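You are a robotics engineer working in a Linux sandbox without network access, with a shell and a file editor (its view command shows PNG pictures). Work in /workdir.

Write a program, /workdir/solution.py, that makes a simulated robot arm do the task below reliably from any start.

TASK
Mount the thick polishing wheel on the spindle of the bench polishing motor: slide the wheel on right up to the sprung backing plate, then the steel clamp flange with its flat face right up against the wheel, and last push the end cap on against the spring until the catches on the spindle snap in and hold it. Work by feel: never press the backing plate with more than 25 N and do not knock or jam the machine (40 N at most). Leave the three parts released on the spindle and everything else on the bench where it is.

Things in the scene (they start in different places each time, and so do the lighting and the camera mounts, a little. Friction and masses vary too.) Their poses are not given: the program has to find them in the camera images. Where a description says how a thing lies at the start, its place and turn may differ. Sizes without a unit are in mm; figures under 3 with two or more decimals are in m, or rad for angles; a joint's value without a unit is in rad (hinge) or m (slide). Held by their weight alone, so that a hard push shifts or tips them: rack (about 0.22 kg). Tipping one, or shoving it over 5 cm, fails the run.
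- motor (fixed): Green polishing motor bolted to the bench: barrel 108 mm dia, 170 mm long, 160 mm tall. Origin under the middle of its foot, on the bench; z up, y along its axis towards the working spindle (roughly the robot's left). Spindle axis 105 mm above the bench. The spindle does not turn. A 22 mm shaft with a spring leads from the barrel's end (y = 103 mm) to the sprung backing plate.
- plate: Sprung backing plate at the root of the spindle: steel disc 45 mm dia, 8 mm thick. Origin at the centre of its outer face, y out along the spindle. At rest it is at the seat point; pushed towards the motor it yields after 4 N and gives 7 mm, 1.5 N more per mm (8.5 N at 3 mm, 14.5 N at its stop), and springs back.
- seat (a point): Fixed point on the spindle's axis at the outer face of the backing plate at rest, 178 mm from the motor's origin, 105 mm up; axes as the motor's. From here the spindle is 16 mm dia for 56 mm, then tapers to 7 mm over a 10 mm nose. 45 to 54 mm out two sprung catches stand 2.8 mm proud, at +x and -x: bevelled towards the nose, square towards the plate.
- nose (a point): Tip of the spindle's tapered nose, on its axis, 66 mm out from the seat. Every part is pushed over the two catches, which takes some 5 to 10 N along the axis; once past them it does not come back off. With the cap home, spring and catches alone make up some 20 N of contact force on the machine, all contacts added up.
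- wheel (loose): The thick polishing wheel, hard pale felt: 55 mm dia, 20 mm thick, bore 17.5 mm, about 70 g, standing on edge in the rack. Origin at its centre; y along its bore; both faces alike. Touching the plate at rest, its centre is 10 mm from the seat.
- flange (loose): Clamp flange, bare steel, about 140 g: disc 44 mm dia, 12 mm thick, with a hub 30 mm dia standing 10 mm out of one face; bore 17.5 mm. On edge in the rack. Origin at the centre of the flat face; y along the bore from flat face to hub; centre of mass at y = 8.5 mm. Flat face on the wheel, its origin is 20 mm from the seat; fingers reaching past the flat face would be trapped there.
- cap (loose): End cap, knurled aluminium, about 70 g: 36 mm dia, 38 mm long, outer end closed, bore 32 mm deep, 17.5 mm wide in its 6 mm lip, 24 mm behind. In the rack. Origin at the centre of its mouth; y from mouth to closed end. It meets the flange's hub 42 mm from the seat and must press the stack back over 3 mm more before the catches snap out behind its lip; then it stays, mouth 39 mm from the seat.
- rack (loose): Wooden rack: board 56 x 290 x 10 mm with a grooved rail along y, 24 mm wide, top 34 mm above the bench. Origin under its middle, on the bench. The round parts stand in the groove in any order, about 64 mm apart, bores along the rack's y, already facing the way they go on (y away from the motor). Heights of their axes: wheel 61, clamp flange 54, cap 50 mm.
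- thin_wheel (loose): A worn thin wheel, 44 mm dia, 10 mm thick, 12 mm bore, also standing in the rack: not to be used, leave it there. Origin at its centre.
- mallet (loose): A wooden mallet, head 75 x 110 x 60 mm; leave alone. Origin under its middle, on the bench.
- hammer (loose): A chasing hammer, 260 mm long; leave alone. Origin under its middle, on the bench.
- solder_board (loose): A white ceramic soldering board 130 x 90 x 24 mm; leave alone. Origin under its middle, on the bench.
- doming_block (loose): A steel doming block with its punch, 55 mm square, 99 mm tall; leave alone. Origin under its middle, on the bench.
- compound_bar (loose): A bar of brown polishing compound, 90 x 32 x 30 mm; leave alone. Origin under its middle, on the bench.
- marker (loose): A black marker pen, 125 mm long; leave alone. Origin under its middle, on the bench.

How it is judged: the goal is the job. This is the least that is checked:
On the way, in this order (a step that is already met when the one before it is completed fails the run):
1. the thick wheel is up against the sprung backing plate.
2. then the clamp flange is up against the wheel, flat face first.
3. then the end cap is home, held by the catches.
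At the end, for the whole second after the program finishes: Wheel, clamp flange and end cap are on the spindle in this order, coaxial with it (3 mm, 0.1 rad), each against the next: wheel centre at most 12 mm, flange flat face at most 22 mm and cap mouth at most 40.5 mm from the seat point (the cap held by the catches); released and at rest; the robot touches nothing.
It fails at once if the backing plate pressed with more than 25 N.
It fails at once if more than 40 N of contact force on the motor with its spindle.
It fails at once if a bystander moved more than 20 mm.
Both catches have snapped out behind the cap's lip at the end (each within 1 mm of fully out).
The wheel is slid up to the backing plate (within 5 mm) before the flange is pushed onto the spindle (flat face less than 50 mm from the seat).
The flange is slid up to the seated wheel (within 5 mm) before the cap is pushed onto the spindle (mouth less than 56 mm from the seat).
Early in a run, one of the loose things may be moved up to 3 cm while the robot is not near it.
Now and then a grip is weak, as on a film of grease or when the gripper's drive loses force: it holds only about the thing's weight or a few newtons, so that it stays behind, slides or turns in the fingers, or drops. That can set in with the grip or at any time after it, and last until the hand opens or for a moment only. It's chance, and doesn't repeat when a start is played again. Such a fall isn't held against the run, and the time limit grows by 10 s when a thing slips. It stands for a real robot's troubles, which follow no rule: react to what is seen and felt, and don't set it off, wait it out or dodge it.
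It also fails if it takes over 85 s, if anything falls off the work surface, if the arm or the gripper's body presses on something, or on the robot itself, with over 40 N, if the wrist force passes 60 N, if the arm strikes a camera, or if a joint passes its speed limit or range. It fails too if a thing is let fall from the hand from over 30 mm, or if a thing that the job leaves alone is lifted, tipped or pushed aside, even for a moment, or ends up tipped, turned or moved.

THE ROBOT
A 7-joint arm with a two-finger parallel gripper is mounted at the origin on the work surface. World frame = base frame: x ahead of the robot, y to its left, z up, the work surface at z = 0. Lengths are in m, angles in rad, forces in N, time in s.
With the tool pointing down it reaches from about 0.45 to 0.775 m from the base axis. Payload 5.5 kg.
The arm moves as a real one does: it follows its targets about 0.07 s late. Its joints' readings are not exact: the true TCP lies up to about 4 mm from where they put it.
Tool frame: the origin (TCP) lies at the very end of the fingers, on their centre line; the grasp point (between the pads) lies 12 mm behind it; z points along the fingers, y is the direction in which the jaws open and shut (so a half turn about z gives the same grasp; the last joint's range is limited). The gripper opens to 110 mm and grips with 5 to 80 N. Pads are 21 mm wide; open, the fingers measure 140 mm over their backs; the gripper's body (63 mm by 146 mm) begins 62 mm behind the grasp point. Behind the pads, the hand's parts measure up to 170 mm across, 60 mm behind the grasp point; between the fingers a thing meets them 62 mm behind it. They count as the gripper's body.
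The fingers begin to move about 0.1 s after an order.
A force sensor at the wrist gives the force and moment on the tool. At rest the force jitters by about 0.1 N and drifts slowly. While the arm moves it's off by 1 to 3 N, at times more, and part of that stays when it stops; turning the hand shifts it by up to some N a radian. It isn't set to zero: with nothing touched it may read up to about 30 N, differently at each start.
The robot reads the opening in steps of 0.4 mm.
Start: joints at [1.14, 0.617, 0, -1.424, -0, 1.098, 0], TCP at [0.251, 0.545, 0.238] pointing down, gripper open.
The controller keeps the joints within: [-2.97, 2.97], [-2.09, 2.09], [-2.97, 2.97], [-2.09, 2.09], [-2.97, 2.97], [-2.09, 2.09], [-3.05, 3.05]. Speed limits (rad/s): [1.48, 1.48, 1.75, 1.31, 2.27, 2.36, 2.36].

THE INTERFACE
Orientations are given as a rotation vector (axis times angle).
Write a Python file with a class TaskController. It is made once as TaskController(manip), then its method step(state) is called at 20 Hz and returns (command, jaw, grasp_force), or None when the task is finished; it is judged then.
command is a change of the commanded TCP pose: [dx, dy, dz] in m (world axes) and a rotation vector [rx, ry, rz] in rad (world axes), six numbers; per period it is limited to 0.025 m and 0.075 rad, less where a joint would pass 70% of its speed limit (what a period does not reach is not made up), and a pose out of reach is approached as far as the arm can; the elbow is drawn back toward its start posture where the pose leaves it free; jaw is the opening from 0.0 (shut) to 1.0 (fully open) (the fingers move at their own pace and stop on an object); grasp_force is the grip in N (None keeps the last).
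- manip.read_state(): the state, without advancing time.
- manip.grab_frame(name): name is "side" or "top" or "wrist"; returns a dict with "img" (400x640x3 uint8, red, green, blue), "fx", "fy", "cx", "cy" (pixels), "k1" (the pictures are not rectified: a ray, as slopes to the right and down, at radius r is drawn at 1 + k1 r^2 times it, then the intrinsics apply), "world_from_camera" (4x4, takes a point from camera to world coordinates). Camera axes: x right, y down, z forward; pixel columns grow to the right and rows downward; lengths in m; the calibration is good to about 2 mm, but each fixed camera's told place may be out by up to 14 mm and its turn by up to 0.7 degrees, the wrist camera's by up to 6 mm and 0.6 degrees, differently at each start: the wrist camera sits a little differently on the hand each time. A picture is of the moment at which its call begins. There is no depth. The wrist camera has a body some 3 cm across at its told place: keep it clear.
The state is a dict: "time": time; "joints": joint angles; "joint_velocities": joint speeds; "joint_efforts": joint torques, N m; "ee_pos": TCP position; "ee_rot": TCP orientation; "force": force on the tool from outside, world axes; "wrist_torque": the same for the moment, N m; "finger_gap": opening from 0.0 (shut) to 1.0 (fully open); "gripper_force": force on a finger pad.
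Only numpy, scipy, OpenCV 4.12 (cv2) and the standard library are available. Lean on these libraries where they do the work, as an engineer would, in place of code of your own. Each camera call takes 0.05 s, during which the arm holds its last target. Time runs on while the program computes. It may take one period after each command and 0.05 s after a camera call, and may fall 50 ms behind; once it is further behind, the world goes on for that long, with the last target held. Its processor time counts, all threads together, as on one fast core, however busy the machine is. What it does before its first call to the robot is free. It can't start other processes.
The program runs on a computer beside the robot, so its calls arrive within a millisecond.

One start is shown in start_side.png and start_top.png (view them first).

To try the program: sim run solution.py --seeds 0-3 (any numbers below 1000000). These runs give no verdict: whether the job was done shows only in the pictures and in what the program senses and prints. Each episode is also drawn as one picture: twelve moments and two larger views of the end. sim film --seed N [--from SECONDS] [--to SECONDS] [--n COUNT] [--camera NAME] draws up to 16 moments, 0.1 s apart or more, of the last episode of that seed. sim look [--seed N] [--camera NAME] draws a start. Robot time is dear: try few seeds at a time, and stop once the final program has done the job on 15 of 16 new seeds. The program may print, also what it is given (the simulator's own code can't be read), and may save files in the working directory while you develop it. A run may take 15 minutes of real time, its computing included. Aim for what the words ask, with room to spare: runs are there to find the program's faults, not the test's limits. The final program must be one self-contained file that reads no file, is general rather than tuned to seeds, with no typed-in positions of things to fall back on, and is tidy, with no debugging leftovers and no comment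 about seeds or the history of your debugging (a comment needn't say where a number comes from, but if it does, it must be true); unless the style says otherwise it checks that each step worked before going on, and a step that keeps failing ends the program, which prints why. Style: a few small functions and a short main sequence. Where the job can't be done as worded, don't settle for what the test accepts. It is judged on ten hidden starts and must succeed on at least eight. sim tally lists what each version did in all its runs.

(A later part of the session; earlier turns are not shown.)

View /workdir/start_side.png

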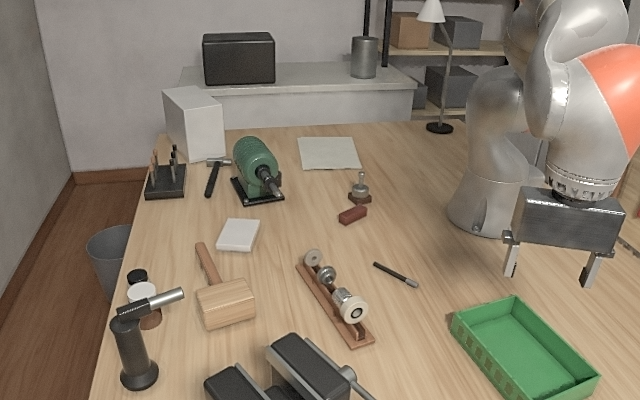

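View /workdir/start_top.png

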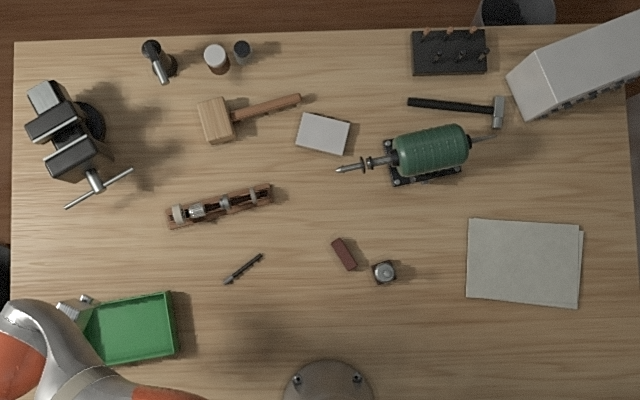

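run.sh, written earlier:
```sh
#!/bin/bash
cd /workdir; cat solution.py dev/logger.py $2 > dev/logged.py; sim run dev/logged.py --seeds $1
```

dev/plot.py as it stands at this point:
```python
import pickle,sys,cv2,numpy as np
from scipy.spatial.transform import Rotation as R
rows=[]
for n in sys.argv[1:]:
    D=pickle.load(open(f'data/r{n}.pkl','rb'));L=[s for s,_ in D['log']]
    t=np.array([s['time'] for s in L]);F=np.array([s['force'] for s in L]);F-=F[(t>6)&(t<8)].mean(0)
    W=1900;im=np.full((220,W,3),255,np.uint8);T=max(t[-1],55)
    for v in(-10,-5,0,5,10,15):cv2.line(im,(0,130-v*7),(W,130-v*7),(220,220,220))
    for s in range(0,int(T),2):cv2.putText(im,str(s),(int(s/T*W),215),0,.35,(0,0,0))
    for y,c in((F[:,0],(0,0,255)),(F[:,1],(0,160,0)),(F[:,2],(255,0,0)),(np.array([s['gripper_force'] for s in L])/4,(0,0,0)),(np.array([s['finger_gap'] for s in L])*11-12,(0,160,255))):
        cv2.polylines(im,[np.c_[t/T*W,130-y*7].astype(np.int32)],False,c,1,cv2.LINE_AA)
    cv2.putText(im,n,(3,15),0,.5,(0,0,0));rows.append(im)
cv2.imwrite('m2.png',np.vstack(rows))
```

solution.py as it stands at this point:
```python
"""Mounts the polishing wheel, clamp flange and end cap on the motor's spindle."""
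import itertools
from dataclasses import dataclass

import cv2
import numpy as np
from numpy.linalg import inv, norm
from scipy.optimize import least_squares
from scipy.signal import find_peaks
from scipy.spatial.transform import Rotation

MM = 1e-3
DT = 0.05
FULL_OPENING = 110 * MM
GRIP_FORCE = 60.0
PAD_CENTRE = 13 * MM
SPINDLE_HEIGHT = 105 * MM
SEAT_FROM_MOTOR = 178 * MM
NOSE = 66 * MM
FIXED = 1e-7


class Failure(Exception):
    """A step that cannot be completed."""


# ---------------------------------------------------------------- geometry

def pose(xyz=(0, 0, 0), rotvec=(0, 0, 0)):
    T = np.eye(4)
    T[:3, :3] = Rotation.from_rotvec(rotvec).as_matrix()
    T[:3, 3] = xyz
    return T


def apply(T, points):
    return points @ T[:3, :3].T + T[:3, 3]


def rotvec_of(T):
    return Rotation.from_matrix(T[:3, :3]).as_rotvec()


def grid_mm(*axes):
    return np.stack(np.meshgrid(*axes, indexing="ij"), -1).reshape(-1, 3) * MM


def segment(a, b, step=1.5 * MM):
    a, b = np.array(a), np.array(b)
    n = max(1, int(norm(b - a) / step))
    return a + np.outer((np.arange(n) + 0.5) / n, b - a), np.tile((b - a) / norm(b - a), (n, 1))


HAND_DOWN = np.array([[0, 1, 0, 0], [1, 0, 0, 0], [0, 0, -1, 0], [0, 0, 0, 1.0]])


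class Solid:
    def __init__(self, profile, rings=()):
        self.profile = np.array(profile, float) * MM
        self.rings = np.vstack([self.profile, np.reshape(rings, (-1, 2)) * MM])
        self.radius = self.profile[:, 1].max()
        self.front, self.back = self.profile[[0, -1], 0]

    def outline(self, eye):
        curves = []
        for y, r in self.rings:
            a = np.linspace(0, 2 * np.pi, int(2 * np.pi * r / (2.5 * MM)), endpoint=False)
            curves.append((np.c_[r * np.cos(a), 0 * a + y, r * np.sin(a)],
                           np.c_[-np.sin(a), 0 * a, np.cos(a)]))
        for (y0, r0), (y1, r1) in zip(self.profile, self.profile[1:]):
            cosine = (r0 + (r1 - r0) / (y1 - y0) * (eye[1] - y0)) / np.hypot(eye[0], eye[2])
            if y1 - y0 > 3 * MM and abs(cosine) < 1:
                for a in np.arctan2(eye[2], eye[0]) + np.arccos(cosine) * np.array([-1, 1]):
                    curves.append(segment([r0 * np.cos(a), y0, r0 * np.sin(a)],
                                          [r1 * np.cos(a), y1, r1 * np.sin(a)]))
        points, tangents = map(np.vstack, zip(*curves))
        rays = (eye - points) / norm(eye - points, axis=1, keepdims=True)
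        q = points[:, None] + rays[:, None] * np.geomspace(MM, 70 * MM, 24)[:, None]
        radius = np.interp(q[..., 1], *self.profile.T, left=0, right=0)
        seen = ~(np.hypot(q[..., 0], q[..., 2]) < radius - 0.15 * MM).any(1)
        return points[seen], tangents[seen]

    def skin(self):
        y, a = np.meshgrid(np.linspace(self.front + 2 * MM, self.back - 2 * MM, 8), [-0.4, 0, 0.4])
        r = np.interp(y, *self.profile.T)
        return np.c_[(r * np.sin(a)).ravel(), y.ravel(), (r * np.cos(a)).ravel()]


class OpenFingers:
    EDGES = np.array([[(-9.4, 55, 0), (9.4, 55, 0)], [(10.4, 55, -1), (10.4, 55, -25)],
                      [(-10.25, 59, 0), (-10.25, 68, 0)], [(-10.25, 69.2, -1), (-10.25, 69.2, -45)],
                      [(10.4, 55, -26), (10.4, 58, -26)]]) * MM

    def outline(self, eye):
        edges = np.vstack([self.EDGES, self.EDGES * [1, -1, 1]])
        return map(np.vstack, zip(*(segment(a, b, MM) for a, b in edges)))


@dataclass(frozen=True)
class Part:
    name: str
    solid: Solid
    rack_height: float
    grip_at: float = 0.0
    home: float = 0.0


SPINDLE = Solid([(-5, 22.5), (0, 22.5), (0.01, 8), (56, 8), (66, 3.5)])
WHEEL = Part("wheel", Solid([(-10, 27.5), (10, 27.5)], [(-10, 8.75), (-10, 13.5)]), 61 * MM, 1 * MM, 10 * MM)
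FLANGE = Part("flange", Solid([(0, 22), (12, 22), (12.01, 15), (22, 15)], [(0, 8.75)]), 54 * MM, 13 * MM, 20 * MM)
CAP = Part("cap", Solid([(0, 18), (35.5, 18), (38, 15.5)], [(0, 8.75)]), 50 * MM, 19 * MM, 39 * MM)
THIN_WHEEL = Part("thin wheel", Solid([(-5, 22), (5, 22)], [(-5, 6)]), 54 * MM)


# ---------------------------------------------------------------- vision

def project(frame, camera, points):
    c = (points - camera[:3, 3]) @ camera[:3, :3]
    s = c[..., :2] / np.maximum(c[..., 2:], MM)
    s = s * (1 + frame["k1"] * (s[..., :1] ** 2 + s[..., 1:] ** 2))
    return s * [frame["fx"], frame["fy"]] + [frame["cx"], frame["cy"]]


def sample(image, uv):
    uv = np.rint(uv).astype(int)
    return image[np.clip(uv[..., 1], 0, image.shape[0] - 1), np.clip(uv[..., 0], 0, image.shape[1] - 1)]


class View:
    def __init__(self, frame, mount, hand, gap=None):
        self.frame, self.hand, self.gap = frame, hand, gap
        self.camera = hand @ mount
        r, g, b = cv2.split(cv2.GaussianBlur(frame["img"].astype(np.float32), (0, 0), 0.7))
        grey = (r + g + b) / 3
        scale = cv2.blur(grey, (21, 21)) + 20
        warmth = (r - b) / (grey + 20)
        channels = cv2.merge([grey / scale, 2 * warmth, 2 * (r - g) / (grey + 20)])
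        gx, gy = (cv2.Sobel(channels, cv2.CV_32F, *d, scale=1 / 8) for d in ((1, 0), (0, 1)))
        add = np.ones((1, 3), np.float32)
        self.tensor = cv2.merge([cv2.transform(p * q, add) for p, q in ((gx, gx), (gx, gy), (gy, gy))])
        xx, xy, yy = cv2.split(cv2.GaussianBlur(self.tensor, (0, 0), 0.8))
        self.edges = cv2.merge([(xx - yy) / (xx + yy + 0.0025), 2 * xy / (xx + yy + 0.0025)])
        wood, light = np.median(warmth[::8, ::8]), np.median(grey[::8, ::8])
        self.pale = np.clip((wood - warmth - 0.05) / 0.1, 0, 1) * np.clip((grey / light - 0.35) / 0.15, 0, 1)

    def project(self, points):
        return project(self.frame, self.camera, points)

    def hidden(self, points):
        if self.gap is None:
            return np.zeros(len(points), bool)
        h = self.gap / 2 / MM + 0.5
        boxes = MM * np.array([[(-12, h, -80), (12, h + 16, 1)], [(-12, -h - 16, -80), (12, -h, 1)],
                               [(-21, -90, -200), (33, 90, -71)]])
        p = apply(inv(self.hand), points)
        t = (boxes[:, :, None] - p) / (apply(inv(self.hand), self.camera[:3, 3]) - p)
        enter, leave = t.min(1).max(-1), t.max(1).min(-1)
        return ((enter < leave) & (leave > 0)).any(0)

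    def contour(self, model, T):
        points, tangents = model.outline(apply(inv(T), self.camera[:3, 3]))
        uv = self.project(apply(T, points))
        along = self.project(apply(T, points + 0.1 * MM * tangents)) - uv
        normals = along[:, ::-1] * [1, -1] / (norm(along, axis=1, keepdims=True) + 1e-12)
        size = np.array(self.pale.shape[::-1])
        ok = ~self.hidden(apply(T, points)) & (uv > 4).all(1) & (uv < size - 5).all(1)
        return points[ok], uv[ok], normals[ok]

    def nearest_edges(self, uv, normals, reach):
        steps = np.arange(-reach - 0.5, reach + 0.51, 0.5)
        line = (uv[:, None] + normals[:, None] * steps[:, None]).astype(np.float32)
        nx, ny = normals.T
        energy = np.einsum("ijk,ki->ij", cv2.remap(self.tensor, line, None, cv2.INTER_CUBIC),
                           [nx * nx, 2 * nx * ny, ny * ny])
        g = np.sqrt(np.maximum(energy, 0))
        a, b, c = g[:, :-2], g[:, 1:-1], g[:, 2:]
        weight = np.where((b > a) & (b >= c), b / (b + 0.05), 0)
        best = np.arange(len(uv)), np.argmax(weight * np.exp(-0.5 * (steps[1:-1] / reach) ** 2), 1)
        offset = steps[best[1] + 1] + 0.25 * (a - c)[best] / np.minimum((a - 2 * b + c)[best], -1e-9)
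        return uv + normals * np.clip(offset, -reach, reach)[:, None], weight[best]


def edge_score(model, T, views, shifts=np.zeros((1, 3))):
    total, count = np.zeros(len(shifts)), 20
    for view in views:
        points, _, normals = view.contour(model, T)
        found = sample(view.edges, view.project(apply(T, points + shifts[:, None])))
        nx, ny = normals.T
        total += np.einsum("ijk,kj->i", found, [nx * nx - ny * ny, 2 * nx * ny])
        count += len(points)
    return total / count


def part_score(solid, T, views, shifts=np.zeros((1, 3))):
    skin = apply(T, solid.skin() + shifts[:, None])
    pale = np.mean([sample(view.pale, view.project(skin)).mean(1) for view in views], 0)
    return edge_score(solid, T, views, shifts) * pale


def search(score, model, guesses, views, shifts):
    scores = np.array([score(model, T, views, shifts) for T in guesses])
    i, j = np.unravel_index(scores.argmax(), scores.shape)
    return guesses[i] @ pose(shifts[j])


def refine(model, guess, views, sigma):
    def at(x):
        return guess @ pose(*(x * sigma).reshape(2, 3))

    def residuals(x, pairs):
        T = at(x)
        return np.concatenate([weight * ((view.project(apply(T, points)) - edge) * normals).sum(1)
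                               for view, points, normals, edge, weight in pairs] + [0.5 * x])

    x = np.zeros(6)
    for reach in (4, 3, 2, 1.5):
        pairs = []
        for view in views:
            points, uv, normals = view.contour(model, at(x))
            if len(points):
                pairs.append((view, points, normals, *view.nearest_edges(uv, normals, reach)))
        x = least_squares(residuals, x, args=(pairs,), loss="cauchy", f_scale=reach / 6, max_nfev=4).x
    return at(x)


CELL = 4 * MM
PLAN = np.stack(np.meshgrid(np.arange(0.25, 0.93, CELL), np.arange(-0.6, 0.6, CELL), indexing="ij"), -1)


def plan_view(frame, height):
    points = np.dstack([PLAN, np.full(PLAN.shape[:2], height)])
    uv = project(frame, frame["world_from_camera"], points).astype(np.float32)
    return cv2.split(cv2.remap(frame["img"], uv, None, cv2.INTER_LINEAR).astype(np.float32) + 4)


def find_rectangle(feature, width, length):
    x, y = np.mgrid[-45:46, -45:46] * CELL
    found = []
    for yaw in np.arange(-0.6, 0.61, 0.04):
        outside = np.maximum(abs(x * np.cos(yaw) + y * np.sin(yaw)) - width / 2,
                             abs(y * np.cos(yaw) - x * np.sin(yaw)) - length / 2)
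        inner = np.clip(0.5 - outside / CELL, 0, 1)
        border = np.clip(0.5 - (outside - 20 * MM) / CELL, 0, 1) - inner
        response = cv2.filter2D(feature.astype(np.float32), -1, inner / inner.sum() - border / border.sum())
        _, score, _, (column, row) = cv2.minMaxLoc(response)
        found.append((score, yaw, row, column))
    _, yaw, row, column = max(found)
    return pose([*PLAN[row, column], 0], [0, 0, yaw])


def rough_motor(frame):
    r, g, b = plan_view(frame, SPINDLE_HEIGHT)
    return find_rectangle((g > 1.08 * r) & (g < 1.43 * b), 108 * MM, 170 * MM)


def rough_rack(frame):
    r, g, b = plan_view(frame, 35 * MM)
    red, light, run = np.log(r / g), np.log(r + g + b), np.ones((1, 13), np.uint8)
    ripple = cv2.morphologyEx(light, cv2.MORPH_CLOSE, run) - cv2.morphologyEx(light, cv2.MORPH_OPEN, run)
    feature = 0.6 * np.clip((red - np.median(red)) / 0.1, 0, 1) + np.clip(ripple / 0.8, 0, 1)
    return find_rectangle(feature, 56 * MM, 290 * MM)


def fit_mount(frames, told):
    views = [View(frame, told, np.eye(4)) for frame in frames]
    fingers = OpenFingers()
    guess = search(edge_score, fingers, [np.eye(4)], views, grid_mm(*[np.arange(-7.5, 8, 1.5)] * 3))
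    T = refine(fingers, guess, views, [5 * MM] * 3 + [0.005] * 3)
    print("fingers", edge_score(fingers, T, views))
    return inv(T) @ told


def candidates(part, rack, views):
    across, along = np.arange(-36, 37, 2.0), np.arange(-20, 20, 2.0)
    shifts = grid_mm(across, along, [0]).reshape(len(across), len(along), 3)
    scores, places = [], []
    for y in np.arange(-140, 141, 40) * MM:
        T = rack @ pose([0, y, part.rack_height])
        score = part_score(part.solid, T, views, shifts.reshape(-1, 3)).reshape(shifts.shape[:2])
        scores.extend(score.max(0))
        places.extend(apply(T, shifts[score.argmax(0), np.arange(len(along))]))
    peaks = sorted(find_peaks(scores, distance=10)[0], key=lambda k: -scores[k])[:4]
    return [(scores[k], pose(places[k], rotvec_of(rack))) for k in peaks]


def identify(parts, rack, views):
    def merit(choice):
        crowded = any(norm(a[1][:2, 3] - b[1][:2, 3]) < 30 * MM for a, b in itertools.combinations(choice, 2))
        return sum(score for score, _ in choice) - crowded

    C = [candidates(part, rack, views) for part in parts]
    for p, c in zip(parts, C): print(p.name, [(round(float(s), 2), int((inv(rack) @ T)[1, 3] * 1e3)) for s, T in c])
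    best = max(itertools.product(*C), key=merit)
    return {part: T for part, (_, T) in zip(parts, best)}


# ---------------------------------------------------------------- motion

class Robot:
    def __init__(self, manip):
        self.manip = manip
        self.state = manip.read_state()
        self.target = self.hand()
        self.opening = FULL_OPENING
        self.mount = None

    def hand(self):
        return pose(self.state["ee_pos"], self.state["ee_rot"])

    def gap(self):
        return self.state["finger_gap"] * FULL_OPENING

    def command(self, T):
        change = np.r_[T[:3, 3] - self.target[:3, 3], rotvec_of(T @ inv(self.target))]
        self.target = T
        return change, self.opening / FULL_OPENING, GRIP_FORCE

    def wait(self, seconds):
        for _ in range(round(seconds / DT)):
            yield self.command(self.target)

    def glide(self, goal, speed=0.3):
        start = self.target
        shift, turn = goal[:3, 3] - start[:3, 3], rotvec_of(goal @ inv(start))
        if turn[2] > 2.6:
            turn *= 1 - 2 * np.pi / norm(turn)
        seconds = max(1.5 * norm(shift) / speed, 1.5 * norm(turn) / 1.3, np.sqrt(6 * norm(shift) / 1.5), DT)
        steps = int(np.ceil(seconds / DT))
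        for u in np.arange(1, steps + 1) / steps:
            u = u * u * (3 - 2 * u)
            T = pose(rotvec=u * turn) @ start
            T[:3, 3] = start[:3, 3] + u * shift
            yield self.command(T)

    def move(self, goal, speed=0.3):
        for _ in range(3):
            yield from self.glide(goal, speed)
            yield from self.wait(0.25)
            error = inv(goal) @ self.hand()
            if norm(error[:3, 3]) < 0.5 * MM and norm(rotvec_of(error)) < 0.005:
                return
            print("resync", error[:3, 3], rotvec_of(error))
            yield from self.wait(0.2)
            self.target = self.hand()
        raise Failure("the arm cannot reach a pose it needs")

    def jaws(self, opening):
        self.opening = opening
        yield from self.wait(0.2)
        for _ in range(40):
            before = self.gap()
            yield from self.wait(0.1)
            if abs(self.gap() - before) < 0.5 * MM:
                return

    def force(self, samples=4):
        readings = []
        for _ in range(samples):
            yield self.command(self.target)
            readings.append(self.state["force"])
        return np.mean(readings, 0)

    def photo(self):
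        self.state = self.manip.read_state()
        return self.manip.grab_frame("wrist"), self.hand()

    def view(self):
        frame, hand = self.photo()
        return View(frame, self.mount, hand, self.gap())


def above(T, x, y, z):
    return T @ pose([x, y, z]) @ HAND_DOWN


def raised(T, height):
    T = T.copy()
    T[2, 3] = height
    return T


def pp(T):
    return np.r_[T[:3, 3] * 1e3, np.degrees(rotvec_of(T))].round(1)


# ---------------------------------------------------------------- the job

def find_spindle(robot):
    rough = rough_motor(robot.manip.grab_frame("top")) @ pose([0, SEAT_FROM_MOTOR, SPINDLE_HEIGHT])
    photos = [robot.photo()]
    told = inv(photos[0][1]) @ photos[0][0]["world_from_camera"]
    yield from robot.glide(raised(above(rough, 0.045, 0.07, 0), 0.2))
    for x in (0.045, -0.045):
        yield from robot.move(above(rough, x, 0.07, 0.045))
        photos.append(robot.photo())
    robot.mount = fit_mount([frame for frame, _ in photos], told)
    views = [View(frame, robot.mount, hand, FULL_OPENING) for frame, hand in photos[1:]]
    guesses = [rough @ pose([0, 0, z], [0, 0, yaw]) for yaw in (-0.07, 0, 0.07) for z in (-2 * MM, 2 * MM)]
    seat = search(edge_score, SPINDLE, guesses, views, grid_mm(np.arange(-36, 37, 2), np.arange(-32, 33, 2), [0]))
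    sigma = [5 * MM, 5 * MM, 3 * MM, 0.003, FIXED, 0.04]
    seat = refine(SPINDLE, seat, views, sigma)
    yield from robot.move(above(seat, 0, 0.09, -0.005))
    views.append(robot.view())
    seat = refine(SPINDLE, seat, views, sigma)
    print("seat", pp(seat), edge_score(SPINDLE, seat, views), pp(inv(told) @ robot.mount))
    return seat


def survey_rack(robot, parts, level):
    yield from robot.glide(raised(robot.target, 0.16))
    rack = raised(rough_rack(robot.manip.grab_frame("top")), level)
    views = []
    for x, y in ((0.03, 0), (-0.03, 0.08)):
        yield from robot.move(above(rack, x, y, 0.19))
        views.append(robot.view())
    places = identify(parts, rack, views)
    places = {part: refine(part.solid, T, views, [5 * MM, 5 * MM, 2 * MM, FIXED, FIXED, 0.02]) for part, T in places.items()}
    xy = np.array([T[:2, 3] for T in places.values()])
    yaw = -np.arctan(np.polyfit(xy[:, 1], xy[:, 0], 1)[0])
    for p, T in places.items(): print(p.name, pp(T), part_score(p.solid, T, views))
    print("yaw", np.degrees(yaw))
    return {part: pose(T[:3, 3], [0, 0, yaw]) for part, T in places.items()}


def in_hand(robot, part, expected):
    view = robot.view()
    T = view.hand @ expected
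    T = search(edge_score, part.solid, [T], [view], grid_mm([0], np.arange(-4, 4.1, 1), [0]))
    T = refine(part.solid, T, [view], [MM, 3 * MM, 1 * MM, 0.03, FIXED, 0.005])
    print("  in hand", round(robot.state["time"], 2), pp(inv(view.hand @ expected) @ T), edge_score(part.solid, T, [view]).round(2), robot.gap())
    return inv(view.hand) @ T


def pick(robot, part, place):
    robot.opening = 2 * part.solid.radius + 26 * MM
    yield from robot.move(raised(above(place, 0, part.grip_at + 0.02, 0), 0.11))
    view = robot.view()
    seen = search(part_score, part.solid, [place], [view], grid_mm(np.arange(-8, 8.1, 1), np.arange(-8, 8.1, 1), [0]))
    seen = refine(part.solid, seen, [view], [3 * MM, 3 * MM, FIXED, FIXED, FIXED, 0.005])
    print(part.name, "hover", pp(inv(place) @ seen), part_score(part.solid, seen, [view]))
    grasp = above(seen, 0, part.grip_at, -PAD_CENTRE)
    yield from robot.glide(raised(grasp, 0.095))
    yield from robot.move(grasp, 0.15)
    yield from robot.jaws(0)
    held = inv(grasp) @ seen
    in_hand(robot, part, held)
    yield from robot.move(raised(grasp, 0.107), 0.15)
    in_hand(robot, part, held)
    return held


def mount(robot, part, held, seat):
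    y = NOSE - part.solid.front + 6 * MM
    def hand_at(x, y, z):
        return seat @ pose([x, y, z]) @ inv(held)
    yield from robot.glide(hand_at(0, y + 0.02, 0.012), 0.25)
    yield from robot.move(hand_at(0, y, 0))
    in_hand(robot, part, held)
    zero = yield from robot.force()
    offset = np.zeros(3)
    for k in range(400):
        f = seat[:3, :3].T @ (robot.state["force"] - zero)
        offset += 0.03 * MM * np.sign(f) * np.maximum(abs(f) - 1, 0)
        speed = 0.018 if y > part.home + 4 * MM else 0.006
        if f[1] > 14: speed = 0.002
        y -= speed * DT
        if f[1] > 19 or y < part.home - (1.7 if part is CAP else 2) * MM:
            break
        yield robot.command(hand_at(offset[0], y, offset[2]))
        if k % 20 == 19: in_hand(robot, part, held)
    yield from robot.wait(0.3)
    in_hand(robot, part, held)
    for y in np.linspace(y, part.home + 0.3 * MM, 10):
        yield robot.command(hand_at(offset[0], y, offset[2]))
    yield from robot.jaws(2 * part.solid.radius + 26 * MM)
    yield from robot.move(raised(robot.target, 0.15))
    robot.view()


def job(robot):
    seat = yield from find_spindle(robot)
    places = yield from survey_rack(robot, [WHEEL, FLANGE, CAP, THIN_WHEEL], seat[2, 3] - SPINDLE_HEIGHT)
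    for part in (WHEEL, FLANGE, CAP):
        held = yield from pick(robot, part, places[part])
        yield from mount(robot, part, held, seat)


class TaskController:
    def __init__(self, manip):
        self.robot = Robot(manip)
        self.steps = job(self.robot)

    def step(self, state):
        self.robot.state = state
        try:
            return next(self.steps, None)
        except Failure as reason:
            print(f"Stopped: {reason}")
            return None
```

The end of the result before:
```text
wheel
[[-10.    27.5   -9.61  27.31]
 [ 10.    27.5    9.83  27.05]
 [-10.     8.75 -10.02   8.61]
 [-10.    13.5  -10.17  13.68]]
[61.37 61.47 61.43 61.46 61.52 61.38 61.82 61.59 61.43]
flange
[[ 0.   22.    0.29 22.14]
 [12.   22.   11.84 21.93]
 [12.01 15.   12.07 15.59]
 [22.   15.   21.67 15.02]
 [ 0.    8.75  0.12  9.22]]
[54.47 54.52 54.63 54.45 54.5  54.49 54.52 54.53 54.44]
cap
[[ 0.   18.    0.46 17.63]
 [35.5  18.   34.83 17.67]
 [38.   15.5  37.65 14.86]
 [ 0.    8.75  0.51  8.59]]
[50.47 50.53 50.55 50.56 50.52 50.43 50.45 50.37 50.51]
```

```bash
cd /workdir; python3 - <<'E'
s=open('solution.py').read()
s=s.replace("Solid([(-10, 27.5), (10, 27.5)], [(-10, 8.75), (-10, 13.5)])","Solid([(-9.7, 27.3), (9.7, 27.2)], [(-10, 8.6), (-10, 13.7)])")
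s=s.replace("Solid([(0, 22), (12, 22), (12.01, 15), (22, 15)], [(0, 8.75)])","Solid([(0.3, 22), (11.8, 22), (12, 15.3), (21.7, 15)], [(0.1, 9.2)])")
s=s.replace("Solid([(0, 18), (35.5, 18), (38, 15.5)], [(0, 8.75)])","Solid([(0.4, 17.7), (35, 17.7), (37.7, 14.9)], [(0.4, 8.6)])")
open('solution.py','w').write(s)
E
cat > dev/t8.py <<'E'
import sys;sys.path.insert(0,'.')
from solution import *
import pickle,glob
np.set_printoptions(precision=1,suppress=True,linewidth=200)
tool=lambda f:pose(f['st']['ee_pos'],f['st']['ee_rot'])
seatz={53787:105.7,43457:105.2,56772:105.4,22111:104.9,61177:105.5,64380:105.2,27835:104.9,31724:105.8}
for pi,part in enumerate((WHEEL,FLANGE,CAP)):
  for n in seatz:
    D=pickle.load(open(f'data/r{n}.pkl','rb'));F=[f for f in D['frames'] if f['name']=='wrist']
    V=lambda f:View(f,D['mount'],np.eye(4),f['st']['finger_gap']*.11)
    i=[i for i in range(1,len(F)) if F[i]['st']['gripper_force']>1 and F[i-1]['st']['gripper_force']<1][pi]
    T0=inv(above(np.eye(4),0,part.grip_at,-PAD_CENTRE));o=''
    for k in (0,1,2,3,4):
        v=V(F[i+k]);T=search(edge_score,part.solid,[T0],[v],grid_mm([0],[0],np.arange(-8,4)))
        T=refine(part.solid,T,[v],[.3*MM,1*MM,3*MM,.03,FIXED,.003]);o+=str(pp(inv(T0)@T)[1:4])+' '
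    print(part.name,n,'rack %.1f'%(part.rack_height*1e3+seatz[n]-105-F[i]['st']['ee_pos'][2]*1e3-13),'feel %.1f'%(seatz[n]-F[i+5]['st']['ee_pos'][2]*1e3-13),o)
E
python3 dev/t8.py
```

```text
wheel 53787 rack -0.2 feel -0.3 [-0.1  0.5  0.1] [-0.1  0.3  0.2] [ 0.6 -0.6  0.4] [ 0.9 -0.9 -0.4] [ 0.7 -0.5 -0.1] 
wheel 43457 rack -3.6 feel -4.1 [ 0.8 -3.2 -0.1] [ 0.6 -3.   0.3] [ 1.3 -3.7  0.1] [ 1.6 -4.1 -1.2] [ 1.5 -4.  -0.3] 
wheel 56772 rack 0.2 feel 0.0 [-0.1  1.2  0.1] [-0.1  1.1 -0.1] [0.4 0.6 0.2] [0.4 0.7 0.1] [0.2 1.  0.3] 
wheel 22111 rack -0.4 feel -2.5 [ 0.1  0.4 -0. ] [ 0.3 -1.9 -0. ] [ 0.5 -2.1  0.1] [ 0.7 -2.2 -0.4] [ 0.7 -2.1  0.1] 
wheel 61177 rack -1.0 feel -1.0 [ 0.1 -0.2  0.3] [ 0.2 -0.3  0.3] [ 0.8 -1.1  0.4] [ 1.  -1.3  0.1] [ 1.  -1.3  0.1] 
wheel 64380 rack -3.4 feel -3.8 [ 0.5 -2.3  0.3] [ 0.7 -2.7  0.2] [ 1.2 -3.5  0.2] [ 1.2 -3.5 -0.6] [ 1.2 -3.4  0.4] 
wheel 27835 rack -0.7 feel -0.3 [-0.1  0.8  0.2] [0.1 0.3 0. ] [0.2 0.4 0.3] [ 0.4  0.2 -0.7] [0.4 0.2 0.1] 
wheel 31724 rack 0.3 feel 0.3 [-0.   0.9 -0. ] [-0.   1.   0.1] [0.1 1.1 0.3] [0.3 0.9 0.2] [0.3 0.8 0.1] 
flange 53787 rack 0.4 feel 0.7 [ 1.4 -0.9 -2.9] [ 1.5 -1.  -2.8] [ 1.3 -0.7 -2.4] [ 1.2 -0.8 -2. ] [ 1.2 -0.7 -2.7] 
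flange 43457 rack -1.3 feel -1.0 [ 0.9 -1.  -1.9] [ 1.7 -2.4 -2.9] [ 2.  -2.8 -2.4] [ 2.1 -2.8 -2.5] [ 2.  -2.7 -2.3] 
flange 56772 rack -0.1 feel -0.2 [ 0.5  0.2 -2. ] [ 1.4 -1.6 -2.9] [ 1.8 -2.2 -2.7] [ 1.7 -2.1 -2.7] [ 1.8 -2.2 -2.7] 
flange 22111 rack -1.3 feel -1.1 [ 0.9 -0.9 -1.4] [ 1.6 -2.4 -1.8] [ 1.8 -2.6 -1.9] [ 1.6 -2.3 -2.1] [ 1.4 -2.1 -2. ] 
flange 61177 rack -0.8 feel -0.6 [ 0.8 -0.6 -1.4] [ 1.  -1.1 -1.9] [ 1.7 -2.1 -2.1] [ 1.6 -1.9 -2.2] [ 1.7 -2.1 -2. ] 
flange 64380 rack -0.7 feel -0.6 [ 0.2  0.1 -1. ] [ 0.7 -0.9 -1.5] [ 1.7 -2.4 -2.3] [ 1.6 -2.3 -2.3] [ 1.6 -2.3 -2.1] 
flange 27835 rack -1.9 feel -3.4 [ 0.9 -1.1 -1.7] [ 1.5 -4.1 -2.6] [ 2.  -4.8 -2.5] [ 2.2 -4.6 -4.5] [ 1.8 -4.6 -2.2] 
flange 31724 rack -0.8 feel -0.4 [ 0.8 -0.7 -1.5] [ 1.2 -1.5 -2.2] [ 1.4 -1.9 -1.8] [ 1.4 -1.7 -2. ] [ 1.4 -1.8 -2.1] 
cap 53787 rack -0.5 feel 0.2 [ 0.8 -1.5 -0.6] [ 1.2 -1.8 -1.2] [ 0.7 -0.8 -0.5] [ 1.5 -2.  -1.1] [ 1.  -1.4 -0.4] 
cap 43457 rack -2.2 feel -1.7 [ 0.8 -2.1 -0.3] [-0.6  1.   0.8] [ 0.8 -2.  -0.8] [ 0.8 -1.2 -1.1] [-0.3 -0.1 -0.9] 
cap 56772 rack -1.0 feel -0.5 [-0.6  1.9  0.2] [-0.5  1.8 -0.1] [-0.7  2.3  0.1] [ 0.3 -0.1 -2.1] [ 2.1 -3.7 -1.4] 
cap 22111 rack -4.4 feel -4.4 [ 0.2 -2.7  0.2] [-0.6 -0.5  0.3] [-0.  -1.7  0.4] [-0.  -0.9 -0.3] [ 0.9 -3.9 -0.2] 
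cap 61177 rack 2.6 feel 0.4 [-0.8  3.6  0.1] [-0.7  3.7 -0.1] [-0.2 -0.1  0.1] [ 0.  -0.3 -0.5] [-0.2  0.1 -0.7] 
cap 64380 rack -2.1 feel -4.4 [-0.1 -0.9 -0.6] [ 0.3 -1.5 -1. ] [ 0.5 -4.5 -0.5] [ 0.7 -4.1 -1.9] [ 0.2 -3.8 -1.4] 
cap 27835 rack -2.0 feel -1.1 [ 0.8 -1.9 -0.7] [ 0.9 -2.  -0.5] [ 1.6 -2.9 -1.1] [ 2.2 -3.4 -1.4] [ 1.7 -3.  -1.1] 
cap 31724 rack -0.9 feel -0.2 [-0.1  0.7  0.8] [-0.8  1.8  0.3] [ 0.3 -0.3 -0.2] [ 0.8 -1.1 -1.6] [ 0.1 -0.4 -2.2]
```

```bash
cd /workdir; cat > dev/t9.py <<'E'
import sys;sys.path.insert(0,'.')
from solution import *
import pickle
np.set_printoptions(precision=3,suppress=True,linewidth=200)
for n,t0,t1 in((56772,32.3,36.8),(31724,32.7,37.2)):
    D=pickle.load(open(f'data/r{n}.pkl','rb'));L=[s for s,_ in D['log'] if t0-.15<s['time']<t1]
    R=Rotation.from_rotvec(L[0]['ee_rot']).as_matrix()
    F=np.array([s['force'] for s in L])@R;M=np.array([s['wrist_torque'] for s in L])@R;F-=F[:5].mean(0);M-=M[:5].mean(0)
    k=np.linalg.lstsq(F[-18:,:1],M[-18:,1],rcond=None)[0];print('lever',k)
    for s,f,m in list(zip(L,F,M))[::3]: print(round(s['time'],2),f.round(1),m,(m-np.cross([0,0,k[0]],f)))
E
python3 dev/t9.py
```

```text
lever [0.202]
32.25 [-0.2 -0.  -0.1] [ 0.006 -0.008 -0.002] [-0.003  0.034 -0.002]
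32.4 [-0.  0. -0.] [-0.002 -0.013  0.001] [-0.001 -0.011  0.001]
32.55 [-0.3 -0.3 -0. ] [-0.004 -0.001  0.003] [-0.073  0.067  0.003]
32.7 [-0.1  0.3 -0.5] [-0.006 -0.002  0.001] [0.047 0.019 0.001]
32.85 [-0.1 -0.4 -0.1] [0.004 0.001 0.002] [-0.071  0.023  0.002]
33.0 [-0.4 -0.1 -0. ] [-0.004  0.006 -0.001] [-0.023  0.078 -0.001]
33.15 [-0.   0.1  0. ] [-0.008 -0.011 -0.004] [ 0.008 -0.007 -0.004]
33.3 [-0.1  0.5 -0.5] [-0.001 -0.003 -0.001] [ 0.097  0.026 -0.001]
33.5 [ 0.4 -0.2  0.1] [-0.002  0.025 -0.009] [-0.052 -0.047 -0.009]
33.65 [ 0.1  0.1 -0.1] [ 0.004 -0.009  0.002] [ 0.015 -0.033  0.002]
33.8 [ 2.2  1.2 -0.2] [-0.219  0.388 -0.027] [ 0.033 -0.051 -0.027]
33.95 [4.4 0.7 0. ] [-0.111  0.867 -0.023] [ 0.038 -0.015 -0.023]
34.1 [ 0.3  0.9 -0.6] [-0.131  0.049 -0.005] [ 0.053 -0.019 -0.005]
34.25 [ 0.5  0.6 -2.1] [-0.16   0.07  -0.013] [-0.029 -0.038 -0.013]
34.4 [ 0.1  0.7 -1.8] [-0.147  0.081 -0.002] [-0.008  0.064 -0.002]
34.6 [ 0.8  1.2 -2.4] [-0.16   0.097  0.003] [ 0.08  -0.062  0.003]
34.75 [ 0.7  0.7 -1.4] [-0.127  0.143  0.   ] [0.005 0.    0.   ]
34.9 [ 0.2  0.4 -1.6] [-0.098  0.127 -0.014] [-0.025  0.079 -0.014]
35.05 [ 0.6  0.6 -1.6] [-0.094  0.136 -0.001] [ 0.036  0.015 -0.001]
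35.2 [ 0.3  0.4 -2. ] [-0.091  0.126 -0.004] [-0.018  0.068 -0.004]
35.35 [-0.3  0.   0.3] [-0.006 -0.008 -0.006] [ 0.     0.044 -0.006]
35.5 [ 0.2  0.1 -0.1] [-0.011 -0.006  0.004] [ 0.006 -0.039  0.004]
35.7 [ 0.5 -0.   0.2] [0.009 0.152 0.002] [0.007 0.043 0.002]
35.85 [ 4.6 -0.1 -0.2] [0.046 0.976 0.003] [0.035 0.038 0.003]
36.0 [ 5.7  0.  -0.4] [ 0.049  1.195 -0.001] [ 0.049  0.037 -0.001]
36.15 [ 7.1 -0.2 -0.4] [ 0.056  1.41  -0.001] [ 0.019 -0.033 -0.001]
36.3 [ 7.2 -0.1 -0.4] [0.056 1.453 0.002] [ 0.033 -0.005  0.002]
36.45 [ 7.3 -0.2 -0.3] [ 0.054  1.441 -0.005] [ 0.012 -0.037 -0.005]
36.65 [ 6.8 -0.2 -0.8] [0.075 1.365 0.005] [ 0.043 -0.003  0.005]
lever [0.199]
32.59 [0.  0.1 0. ] [-0.002 -0.    -0.   ] [ 0.009 -0.001 -0.   ]
32.79 [ 0.  -0.1  0. ] [-0.004 -0.     0.001] [-0.022 -0.002  0.001]
32.94 [ 0.1 -0.   0.4] [-0.004  0.019 -0.001] [-0.013 -0.007 -0.001]
33.09 [-0.1  0.   0.4] [ 0.001 -0.004 -0.006] [ 0.005  0.018 -0.006]
33.24 [-0.1  0.4  0.4] [-0.004  0.006  0.002] [0.078 0.033 0.002]
33.39 [ 0.2 -0.1  0.2] [-0.003  0.008 -0.004] [-0.02  -0.036 -0.004]
33.54 [0.1 0.1 0.1] [-0.001  0.002  0.002] [ 0.015 -0.022  0.002]
33.69 [ 0.1  0.3 -0.2] [0.003 0.001 0.001] [ 0.057 -0.011  0.001]
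33.84 [ 0.8  0.6 -1.6] [-0.102  0.061 -0.018] [ 0.024 -0.09  -0.018]
34.04 [ 0.6  0.6 -1.9] [-0.152  0.089 -0.009] [-0.03  -0.03  -0.009]
34.19 [ 0.9  1.1 -2.1] [-0.221  0.154 -0.023] [-0.008 -0.023 -0.023]
34.34 [ 3.9  1.2 -2.5] [-0.202  0.793 -0.024] [ 0.047  0.019 -0.024]
34.49 [ 0.3  0.7 -1.9] [-0.159  0.079 -0.01 ] [-0.019  0.02  -0.01 ]
34.64 [ 0.8  0.8 -2.4] [-0.157  0.093 -0.013] [ 0.003 -0.066 -0.013]
34.79 [ 0.3  0.8 -1.9] [-0.148  0.106 -0.003] [ 0.011  0.046 -0.003]
34.99 [ 0.7  0.8 -2. ] [-0.152  0.109 -0.017] [ 0.01  -0.023 -0.017]
35.14 [ 1.1  0.6 -1.8] [-0.164  0.232  0.004] [-0.051  0.017  0.004]
35.29 [ 0.6  0.5 -1.6] [-0.108  0.066  0.002] [-0.005 -0.051  0.002]
35.44 [ 0.5  0.3 -1.4] [-0.099  0.062 -0.006] [-0.04  -0.043 -0.006]
35.59 [ 0.9  0.2 -1.7] [-0.095  0.147 -0.   ] [-0.062 -0.035 -0.   ]
35.74 [-0.2  0.8  0.4] [-0.289 -0.094  0.019] [-0.138 -0.061  0.019]
35.89 [ 0.1 -0.2  0.3] [-0.006  0.007 -0.   ] [-0.042 -0.017 -0.   ]
36.09 [ 0.1 -0.   0.3] [-0.008  0.011 -0.004] [-0.013 -0.005 -0.004]
36.24 [ 2.1  0.2 -0. ] [-0.031  0.433 -0.012] [ 0.005  0.011 -0.012]
36.39 [ 5.4  0.4 -0.7] [-0.03   1.066  0.003] [ 0.041 -0.016  0.003]
36.54 [ 6.6  0.1 -0.9] [-0.022  1.293  0.004] [-0.012 -0.028  0.004]
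36.69 [ 7.1  0.2 -1.1] [-0.029  1.41   0.017] [0.019 0.003 0.017]
36.84 [ 7.2  0.1 -0.9] [-0.026  1.403  0.005] [ 0.002 -0.028  0.005]
37.04 [ 7.   0.2 -1.2] [-0.029  1.434  0.003] [0.01  0.039 0.003]
37.19 [ 5.5  0.4 -1.1] [-0.098  1.104  0.   ] [-0.012  0.008  0.   ]
```

```bash
cd /workdir; cp solution.py dev/v1.py; python3 - <<'E'
s=open('solution.py').read()
a=s.index('@dataclass(frozen=True)');b=s.index('# ---------------------------------------------------------------- vision')
s=s[:a]+'''@dataclass(frozen=True)
class Part:
    name: str
    solid: Solid
    rack_height: float
    grip_at: float = 0.0
    meets: float = 0.0
    home: float = 0.0
    press: float = 0.0
    shoulder: float = 0.0
    push_opening: float = 0.0

    @property
    def diameter(self):
        return 2 * self.solid.radius


SPINDLE = Solid([(-5, 22.5), (0, 22.5), (0.01, 8), (56, 8), (66, 3.5)])
WHEEL = Part("wheel", Solid([(-9.7, 27.3), (9.7, 27.2)], [(-10, 8.6), (-10, 13.7)]), rack_height=61 * MM,
             grip_at=1 * MM, meets=10 * MM, home=10 * MM, press=6.0, shoulder=10 * MM, push_opening=36 * MM)
FLANGE = Part("flange", Solid([(0.3, 22), (11.8, 22), (12, 15.3), (21.7, 15)], [(0.1, 9.2)]), rack_height=54 * MM,
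              grip_at=13 * MM, meets=20 * MM, home=20 * MM, press=6.0, shoulder=12 * MM, push_opening=36 * MM)
CAP = Part("cap", Solid([(0.4, 17.7), (35, 17.7), (37.7, 14.9)], [(0.4, 8.6)]), rack_height=50 * MM,
           grip_at=20 * MM, meets=42 * MM, home=39 * MM, press=12.5, shoulder=38 * MM, push_opening=10 * MM)
THIN_WHEEL = Part("thin wheel", Solid([(-4.8, 21.8), (4.8, 21.8)], [(-5, 6)]), rack_height=54 * MM)


'''+s[b:]
s=s.replace('''GRIP_FORCE = 60.0''','''GRIP_FORCE = 45.0
SENSOR_BEHIND_TCP = 213 * MM
PAD_HALF_WIDTH = 10.5 * MM
HELD_BY_SPINDLE = 50.5 * MM''')
s=s.replace('''# ---------------------------------------------------------------- geometry''','''class Lost(Exception):
    """The part is not where it should be."""


# ---------------------------------------------------------------- geometry''')
a=s.index('# ---------------------------------------------------------------- motion')
s=s[:a]+'''# ---------------------------------------------------------------- motion

class Robot:
    def __init__(self, manip):
        self.manip = manip
        self.state = manip.read_state()
        self.target = self.hand()
        self.opening = FULL_OPENING
        self.held_gap = 0.0
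        self.mount = None

    def hand(self):
        return pose(self.state["ee_pos"], self.state["ee_rot"])

    def gap(self):
        return self.state["finger_gap"] * FULL_OPENING

    def wrench(self):
        return np.array([self.state["force"], self.state["wrist_torque"]])

    def command(self, T):
        if self.gap() < self.held_gap - 3 * MM:
            raise Lost("it slid out of the fingers")
        change = np.r_[T[:3, 3] - self.target[:3, 3], rotvec_of(T @ inv(self.target))]
        self.target = T
        return change, self.opening / FULL_OPENING, GRIP_FORCE

    def wait(self, seconds):
        for _ in range(round(seconds / DT)):
            yield self.command(self.target)

    def glide(self, goal, speed=0.3):
        start, free = self.target, self.state["force"]
        shift, turn = goal[:3, 3] - start[:3, 3], rotvec_of(goal @ inv(start))
        if turn[2] > 2.6:
            turn *= 1 - 2 * np.pi / norm(turn)
        seconds = max(1.5 * norm(shift) / speed, 1.5 * norm(turn) / 1.3, np.sqrt(6 * norm(shift) / 1.5), DT)
        steps = int(np.ceil(seconds / DT))
        for u in np.arange(1, steps + 1) / steps:
            if norm(self.state["force"] - free) > 20:
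                raise Failure("the hand ran into something")
            u = u * u * (3 - 2 * u)
            T = pose(rotvec=u * turn) @ start
            T[:3, 3] = start[:3, 3] + u * shift
            yield self.command(T)

    def move(self, goal, speed=0.3):
        for _ in range(3):
            yield from self.glide(goal, speed)
            yield from self.wait(0.25)
            error = inv(goal) @ self.hand()
            if norm(error[:3, 3]) < 0.7 * MM and norm(rotvec_of(error)) < 0.005:
                return
            print("resync", error[:3, 3], rotvec_of(error))
            yield from self.wait(0.2)
            self.target = self.hand()
        raise Failure("the arm cannot reach a pose it needs")

    def jaws(self, opening):
        self.opening, self.held_gap = opening, 0.0
        yield from self.wait(0.2)
        for _ in range(20):
            before = self.gap()
            yield from self.wait(0.1)
            if abs(self.gap() - before) < 0.5 * MM:
                return

    def tare(self):
        readings = []
        for _ in range(4):
            yield self.command(self.target)
            readings.append(self.wrench())
        return np.mean(readings, 0)

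    def photo(self):
        self.state = self.manip.read_state()
        return self.manip.grab_frame("wrist"), self.hand()

    def view(self):
        frame, hand = self.photo()
        return View(frame, self.mount, hand, self.gap())


def above(T, x, y, z):
    return T @ pose([x, y, z]) @ HAND_DOWN


def raised(T, height):
    T = T.copy()
    T[2, 3] = height
    return T


def pp(T):
    return np.r_[T[:3, 3] * 1e3, np.degrees(rotvec_of(T))].round(1)


# ---------------------------------------------------------------- finding things

def find_spindle(robot):
    rough = rough_motor(robot.manip.grab_frame("top")) @ pose([0, SEAT_FROM_MOTOR, SPINDLE_HEIGHT])
    photos = [robot.photo()]
    told = inv(photos[0][1]) @ photos[0][0]["world_from_camera"]
    yield from robot.glide(raised(above(rough, 0.045, 0.07, 0), 0.2))
    for x in (0.045, -0.045):
        yield from robot.move(above(rough, x, 0.07, 0.045))
        photos.append(robot.photo())
    robot.mount = fit_mount([frame for frame, _ in photos], told)
    views = [View(frame, robot.mount, hand, FULL_OPENING) for frame, hand in photos[1:]]
    guesses = [rough @ pose([0, 0, z], [0, 0, yaw]) for yaw in (-0.07, 0, 0.07) for z in (-2 * MM, 2 * MM)]
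    seat = search(edge_score, SPINDLE, guesses, views, grid_mm(np.arange(-36, 37, 2), np.arange(-32, 33, 2), [0]))
    sigma = [5 * MM, 5 * MM, 3 * MM, 0.001, FIXED, 0.04]
    seat = refine(SPINDLE, seat, views, sigma)
    yield from robot.move(above(seat, 0, 0.09, -0.005))
    views.append(robot.view())
    seat = refine(SPINDLE, seat, views, sigma)
    print("seat", pp(seat), edge_score(SPINDLE, seat, views))
    return seat


def survey_rack(robot, parts, level):
    yield from robot.glide(raised(robot.target, 0.16))
    rack = raised(rough_rack(robot.manip.grab_frame("top")), level)
    views = []
    for x, y in ((0.02, 0), (-0.02, 0.08)):
        yield from robot.move(above(rack, x, y, 0.19))
        views.append(robot.view())
    places = {part: refine(part.solid, T, views, [5 * MM, 5 * MM, FIXED, FIXED, FIXED, 0.02])
              for part, T in identify(parts, rack, views).items()}
    xy = np.array([T[:2, 3] for T in places.values()])
    yaw = -np.arctan(np.polyfit(xy[:, 1], xy[:, 0], 1)[0])
    print("rack", np.degrees(yaw).round(1), [(p.name, part_score(p.solid, T, views).round(2)) for p, T in places.items()])
    return {part: pose(T[:3, 3], [0, 0, yaw]) for part, T in places.items()}


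def pose_in_hand(robot, part, held):
    view, solid = robot.view(), part.solid
    T = view.hand @ held
    pivot = pose([0, part.grip_at, 0])
    guesses = [T @ pivot @ pose(rotvec=[a, 0, 0]) @ inv(pivot) for a in np.arange(-0.9, 0.91, 0.1)]
    moved = search(edge_score, solid, guesses, [view], grid_mm([0], np.arange(-6, 7), np.arange(-14, 3)))
    moved = refine(solid, moved, [view], [0.3 * MM, 2 * MM, 3 * MM, 0.05, FIXED, 0.003])
    sunk = search(edge_score, solid, [T], [view], grid_mm([0], [0], np.arange(-14, 3)))
    sunk = refine(solid, sunk, [view], [0.3 * MM, 0.5 * MM, 3 * MM, FIXED, FIXED, 0.003])
    a, b = edge_score(solid, moved, [view])[0], edge_score(solid, sunk, [view])[0]
    print("  in hand %.1f" % robot.state["time"], pp(inv(T) @ moved)[1:4], round(a, 2), pp(inv(T) @ sunk)[1:3], round(b, 2))
    return inv(view.hand) @ (moved if a > b + 0.07 else sunk)


def slid_back(robot, part, held):
    view = robot.view()
    shifts = grid_mm([0], np.arange(-1.5, 12, 0.5), [0])
    scores = edge_score(part.solid, view.hand @ held, [view], shifts)
    clear = scores.max() > scores[shifts[:, 1] <= 2 * MM].max() + 0.08
    if scores.argmax() > 7: print("   slid? %.1f" % robot.state["time"], shifts[scores.argmax(), 1], scores.max(), scores[:8].max())
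    return shifts[scores.argmax(), 1] if clear else 0.0


def position_on_spindle(robot, part, seat):
    yield from robot.move(above(seat, 0, part.home + 0.095, 0.035))
    view = robot.view()
    resting = seat @ pose([0, part.home, -0.5 * MM])
    guesses = [resting @ pose(rotvec=[droop, 0, 0]) for droop in (0, -0.1, -0.2, -0.3)]
    reach = (NOSE - part.solid.front - part.home) / MM - 8
    T = search(part_score, part.solid, guesses, [view], grid_mm([0], np.arange(-3, reach), [0]))
    T = refine(part.solid, T, [view], [MM, 2 * MM, FIXED, 0.01, FIXED, 0.01])
    print("  on spindle %.1f" % robot.state["time"], pp(inv(seat) @ T), part_score(part.solid, T, [view]))
    if part_score(part.solid, T, [view])[0] < 0.15:
        raise Lost("it is not on the spindle")
    return (inv(seat) @ T)[1, 3]


# ---------------------------------------------------------------- handling

def pick(robot, part, place):
    robot.opening = part.diameter + 26 * MM
    yield from robot.move(raised(above(place, 0, part.grip_at + 0.02, 0), 0.11))
    view = robot.view()
    seen = search(part_score, part.solid, [place], [view], grid_mm(np.arange(-8, 9), np.arange(-8, 9), [0]))
    seen = refine(part.solid, seen, [view], [3 * MM, 3 * MM, FIXED, FIXED, FIXED, 0.005])
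    print(part.name, "hover %.1f" % robot.state["time"], pp(inv(place) @ seen), part_score(part.solid, seen, [view]))
    if part_score(part.solid, seen, [view])[0] < 0.25:
        raise Lost("it is not where it was")
    grasp = above(seen, 0, part.grip_at, -PAD_CENTRE)
    yield from robot.glide(raised(grasp, 0.095))
    yield from robot.move(grasp, 0.15)
    yield from robot.jaws(part.diameter - 9 * MM)
    print("  gap", robot.gap(), robot.state["gripper_force"])
    robot.held_gap = part.diameter - 2 * MM
    yield from robot.glide(raised(grasp, 0.107), 0.15)
    return inv(grasp) @ seen


def press_on(robot, part, held, seat, gripped, until=0.0):
    zero = yield from robot.tare()
    at = (inv(seat) @ robot.target @ held)[:3, 3]
    checked, slid = at[1], 0.0

    def felt():
        force, moment = robot.wrench() - zero
        lever = robot.hand()[:3, :3] @ (held[:3, 3] + [0, 0, SENSOR_BEHIND_TCP])
        return force @ seat[:3, :3], (moment - np.cross(lever, force)) @ seat[:3, 0]

    peak = np.zeros(3)
    while at[1] > max(until, part.home - 6 * MM):
        force, twist = felt()
        peak = np.maximum(peak, [np.hypot(force[0], force[2]), force[1], abs(twist)])
        closing = at[1] < part.meets + 3.5 * MM
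        if force[1] > (part.press if closing else 16) or (gripped and abs(twist) > 0.45):
            break
        if gripped and checked - at[1] > 3 * MM:
            slip = slid_back(robot, part, held)
            held, at, slid = held @ pose([0, slip, 0]), at + [0, slip, 0], slid + slip
            checked = at[1]
            if slip and (at[1] + part.solid.front < HELD_BY_SPINDLE or slid > 9 * MM):
                print(f"The {part.name} slides in the fingers.")
                break
        sideways = (force - np.clip(force, -0.8, 0.8)) * [1, 0, 1] * gripped
        speed = 6 if closing else 16 if at[1] + part.solid.front > 43 * MM else 28
        speed *= np.clip(1 - max(norm(sideways) / 5, (force[1] - 8) / 8), 0.15, 1)
        at = at + 0.05 * MM * sideways - [0, speed * MM * DT, 0]
        yield robot.command(seat @ pose(at) @ inv(held))
    print("  pressed %.1f" % robot.state["time"], (at * 1e3).round(1), "peak", peak.round(2))
    yield from robot.wait(0.15)
    for _ in range(30):
        if felt()[0][1] < 4 or at[1] + part.solid.front > 44 * MM:
            break
        at = at + [0, 0.2 * MM, 0]
        yield robot.command(seat @ pose(at) @ inv(held))
    return at[1]


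def slide_on(robot, part, held, seat):
    start = seat @ pose([0, NOSE - part.solid.front + 9 * MM, 0])
    yield from robot.glide(start @ pose([0, 0.02, 0.013]) @ inv(held), 0.25)
    for _ in range(3):
        yield from robot.move(start @ inv(held))
        now = pose_in_hand(robot, part, held)
        turned = norm(rotvec_of(inv(held) @ now)) > 0.08
        held = now
        yield from robot.move(start @ pose([0, -5 * MM, 0]) @ inv(held))
        reached = yield from press_on(robot, part, held, seat, True, 43 * MM - part.solid.front if turned else 0.0)
        if reached + part.solid.front < HELD_BY_SPINDLE:
            yield from robot.jaws(part.diameter + 26 * MM)
            return
    raise Failure(f"the {part.name} does not go over the nose")


def seat_part(robot, part, seat):
    for _ in range(3):
        y = yield from position_on_spindle(robot, part, seat)
        if y < part.home + 1.4 * MM:
            return
        print(f"The {part.name} is {(y - part.home) / MM:.0f} mm short: pushing it with the fingers.")
        ahead = inv(above(np.eye(4), 0, part.shoulder + PAD_HALF_WIDTH, -PAD_CENTRE))
        robot.opening = part.push_opening
        behind = seat @ pose([0, max(y, NOSE - part.shoulder) + 10 * MM, 0]) @ inv(ahead)
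        yield from robot.glide(raised(behind, robot.target[2, 3]))
        yield from robot.glide(behind)
        yield from robot.move(seat @ pose([0, y + 7 * MM, 0]) @ inv(ahead), 0.08)
        yield from press_on(robot, part, ahead, seat, False)
        yield from robot.glide(robot.target @ pose([5 * MM, 0, 0]))
        yield from robot.glide(raised(robot.target, 0.14))
    raise Failure(f"the {part.name} does not go home")


def job(robot):
    seat = yield from find_spindle(robot)
    places = yield from survey_rack(robot, [WHEEL, FLANGE, CAP, THIN_WHEEL], seat[2, 3] - SPINDLE_HEIGHT)
    for part in (WHEEL, FLANGE, CAP):
        try:
            held = yield from pick(robot, part, places[part])
            yield from slide_on(robot, part, held, seat)
            yield from seat_part(robot, part, seat)
        except Lost as why:
            print("LOST", part.name, robot.state["time"], why)
            T = robot.target
            yield from robot.jaws(FULL_OPENING)
            for z, x in ((0.25, 0), (0.25, 0.06), (0.14, 0.03), (0.14, -0.03)):
                yield from robot.move(raised(T, z) @ pose([0, x, 0]))
                robot.view()
            robot.manip.grab_frame("top")
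            return
    print("Done.")


'''+s[s.index('class TaskController'):]
s=s.replace('''    print("fingers", edge_score(fingers, T, views))\n''','')
s=s.replace('''    for p, c in zip(parts, C): print(p.name, [(round(float(s), 2), int((inv(rack) @ T)[1, 3] * 1e3)) for s, T in c])\n''','')
open('solution.py','w').write(s)
E
cat > dev/inj_nose.py <<'E'

_po = press_on
def press_on(robot, part, held, seat, gripped, until=0.0):
    return (yield from _po(robot, part, held, seat, gripped, 48.5*MM - part.solid.front if gripped else 0.0))
E
./run.sh 10 dev/inj_nose.py
```

```text
seed 10: ran (44.46 s, 1.16 s of it while the program computed)
  peaks (forces smoothed over 0.04 s; joint_speed as a share of its limit): {'wrist_N': 6.69, 'joint_speed': 0.57}
  printed:
    seat [ 594.  -101.1  105.2   -0.3    0.   -11.1] [0.624]
    rack 11.7 [('wheel', array([0.67])), ('flange', array([0.45])), ('cap', array([0.46])), ('thin wheel', array([0.48]))]
    wheel hover 11.8 [ 0.7  0.2  0.  -0.  -0.   0.1] [0.618]
      gap 0.052857737556561084 44.99978666015522
      in hand 17.2 [0.3 0.1 0.2] 0.59 [0.3 0.1] 0.59
      pressed 19.6 [-0.  58.   0.2] peak [1.85 0.85 0.13]
      on spindle 21.0 [-0.7 61.6 -5.7 -6.   0.   0.5] [0.377]
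    The wheel is 52 mm short: pushing it with the fingers.
      pressed 25.6 [-0.   8.3  0. ] peak [4.37 6.07 0.18]
      on spindle 27.7 [-0.4 10.2 -0.5  1.4 -0.  -0.1] [0.51]
    flange hover 30.0 [ 0.4 -0.   0.  -0.  -0.  -0. ] [0.504]
      gap 0.042210135746606335 44.99962254194543
      in hand 35.2 [ 1.6 -1.7 -2.5] 0.61 [ 0.4 -0.1] 0.56
      pressed 37.5 [ 0.  48.2  0. ] peak [1.23 1.95 0.13]
      on spindle 39.0 [ 0.1 18.7 -0.4 -4.6  0.1  2. ] [0.106]
    LOST flange 38.9583 it is not on the spindle
    saved data/r95174.pkl
seed 10 drawn, picture: /workdir/pics/film_15_10.png
1 run
```

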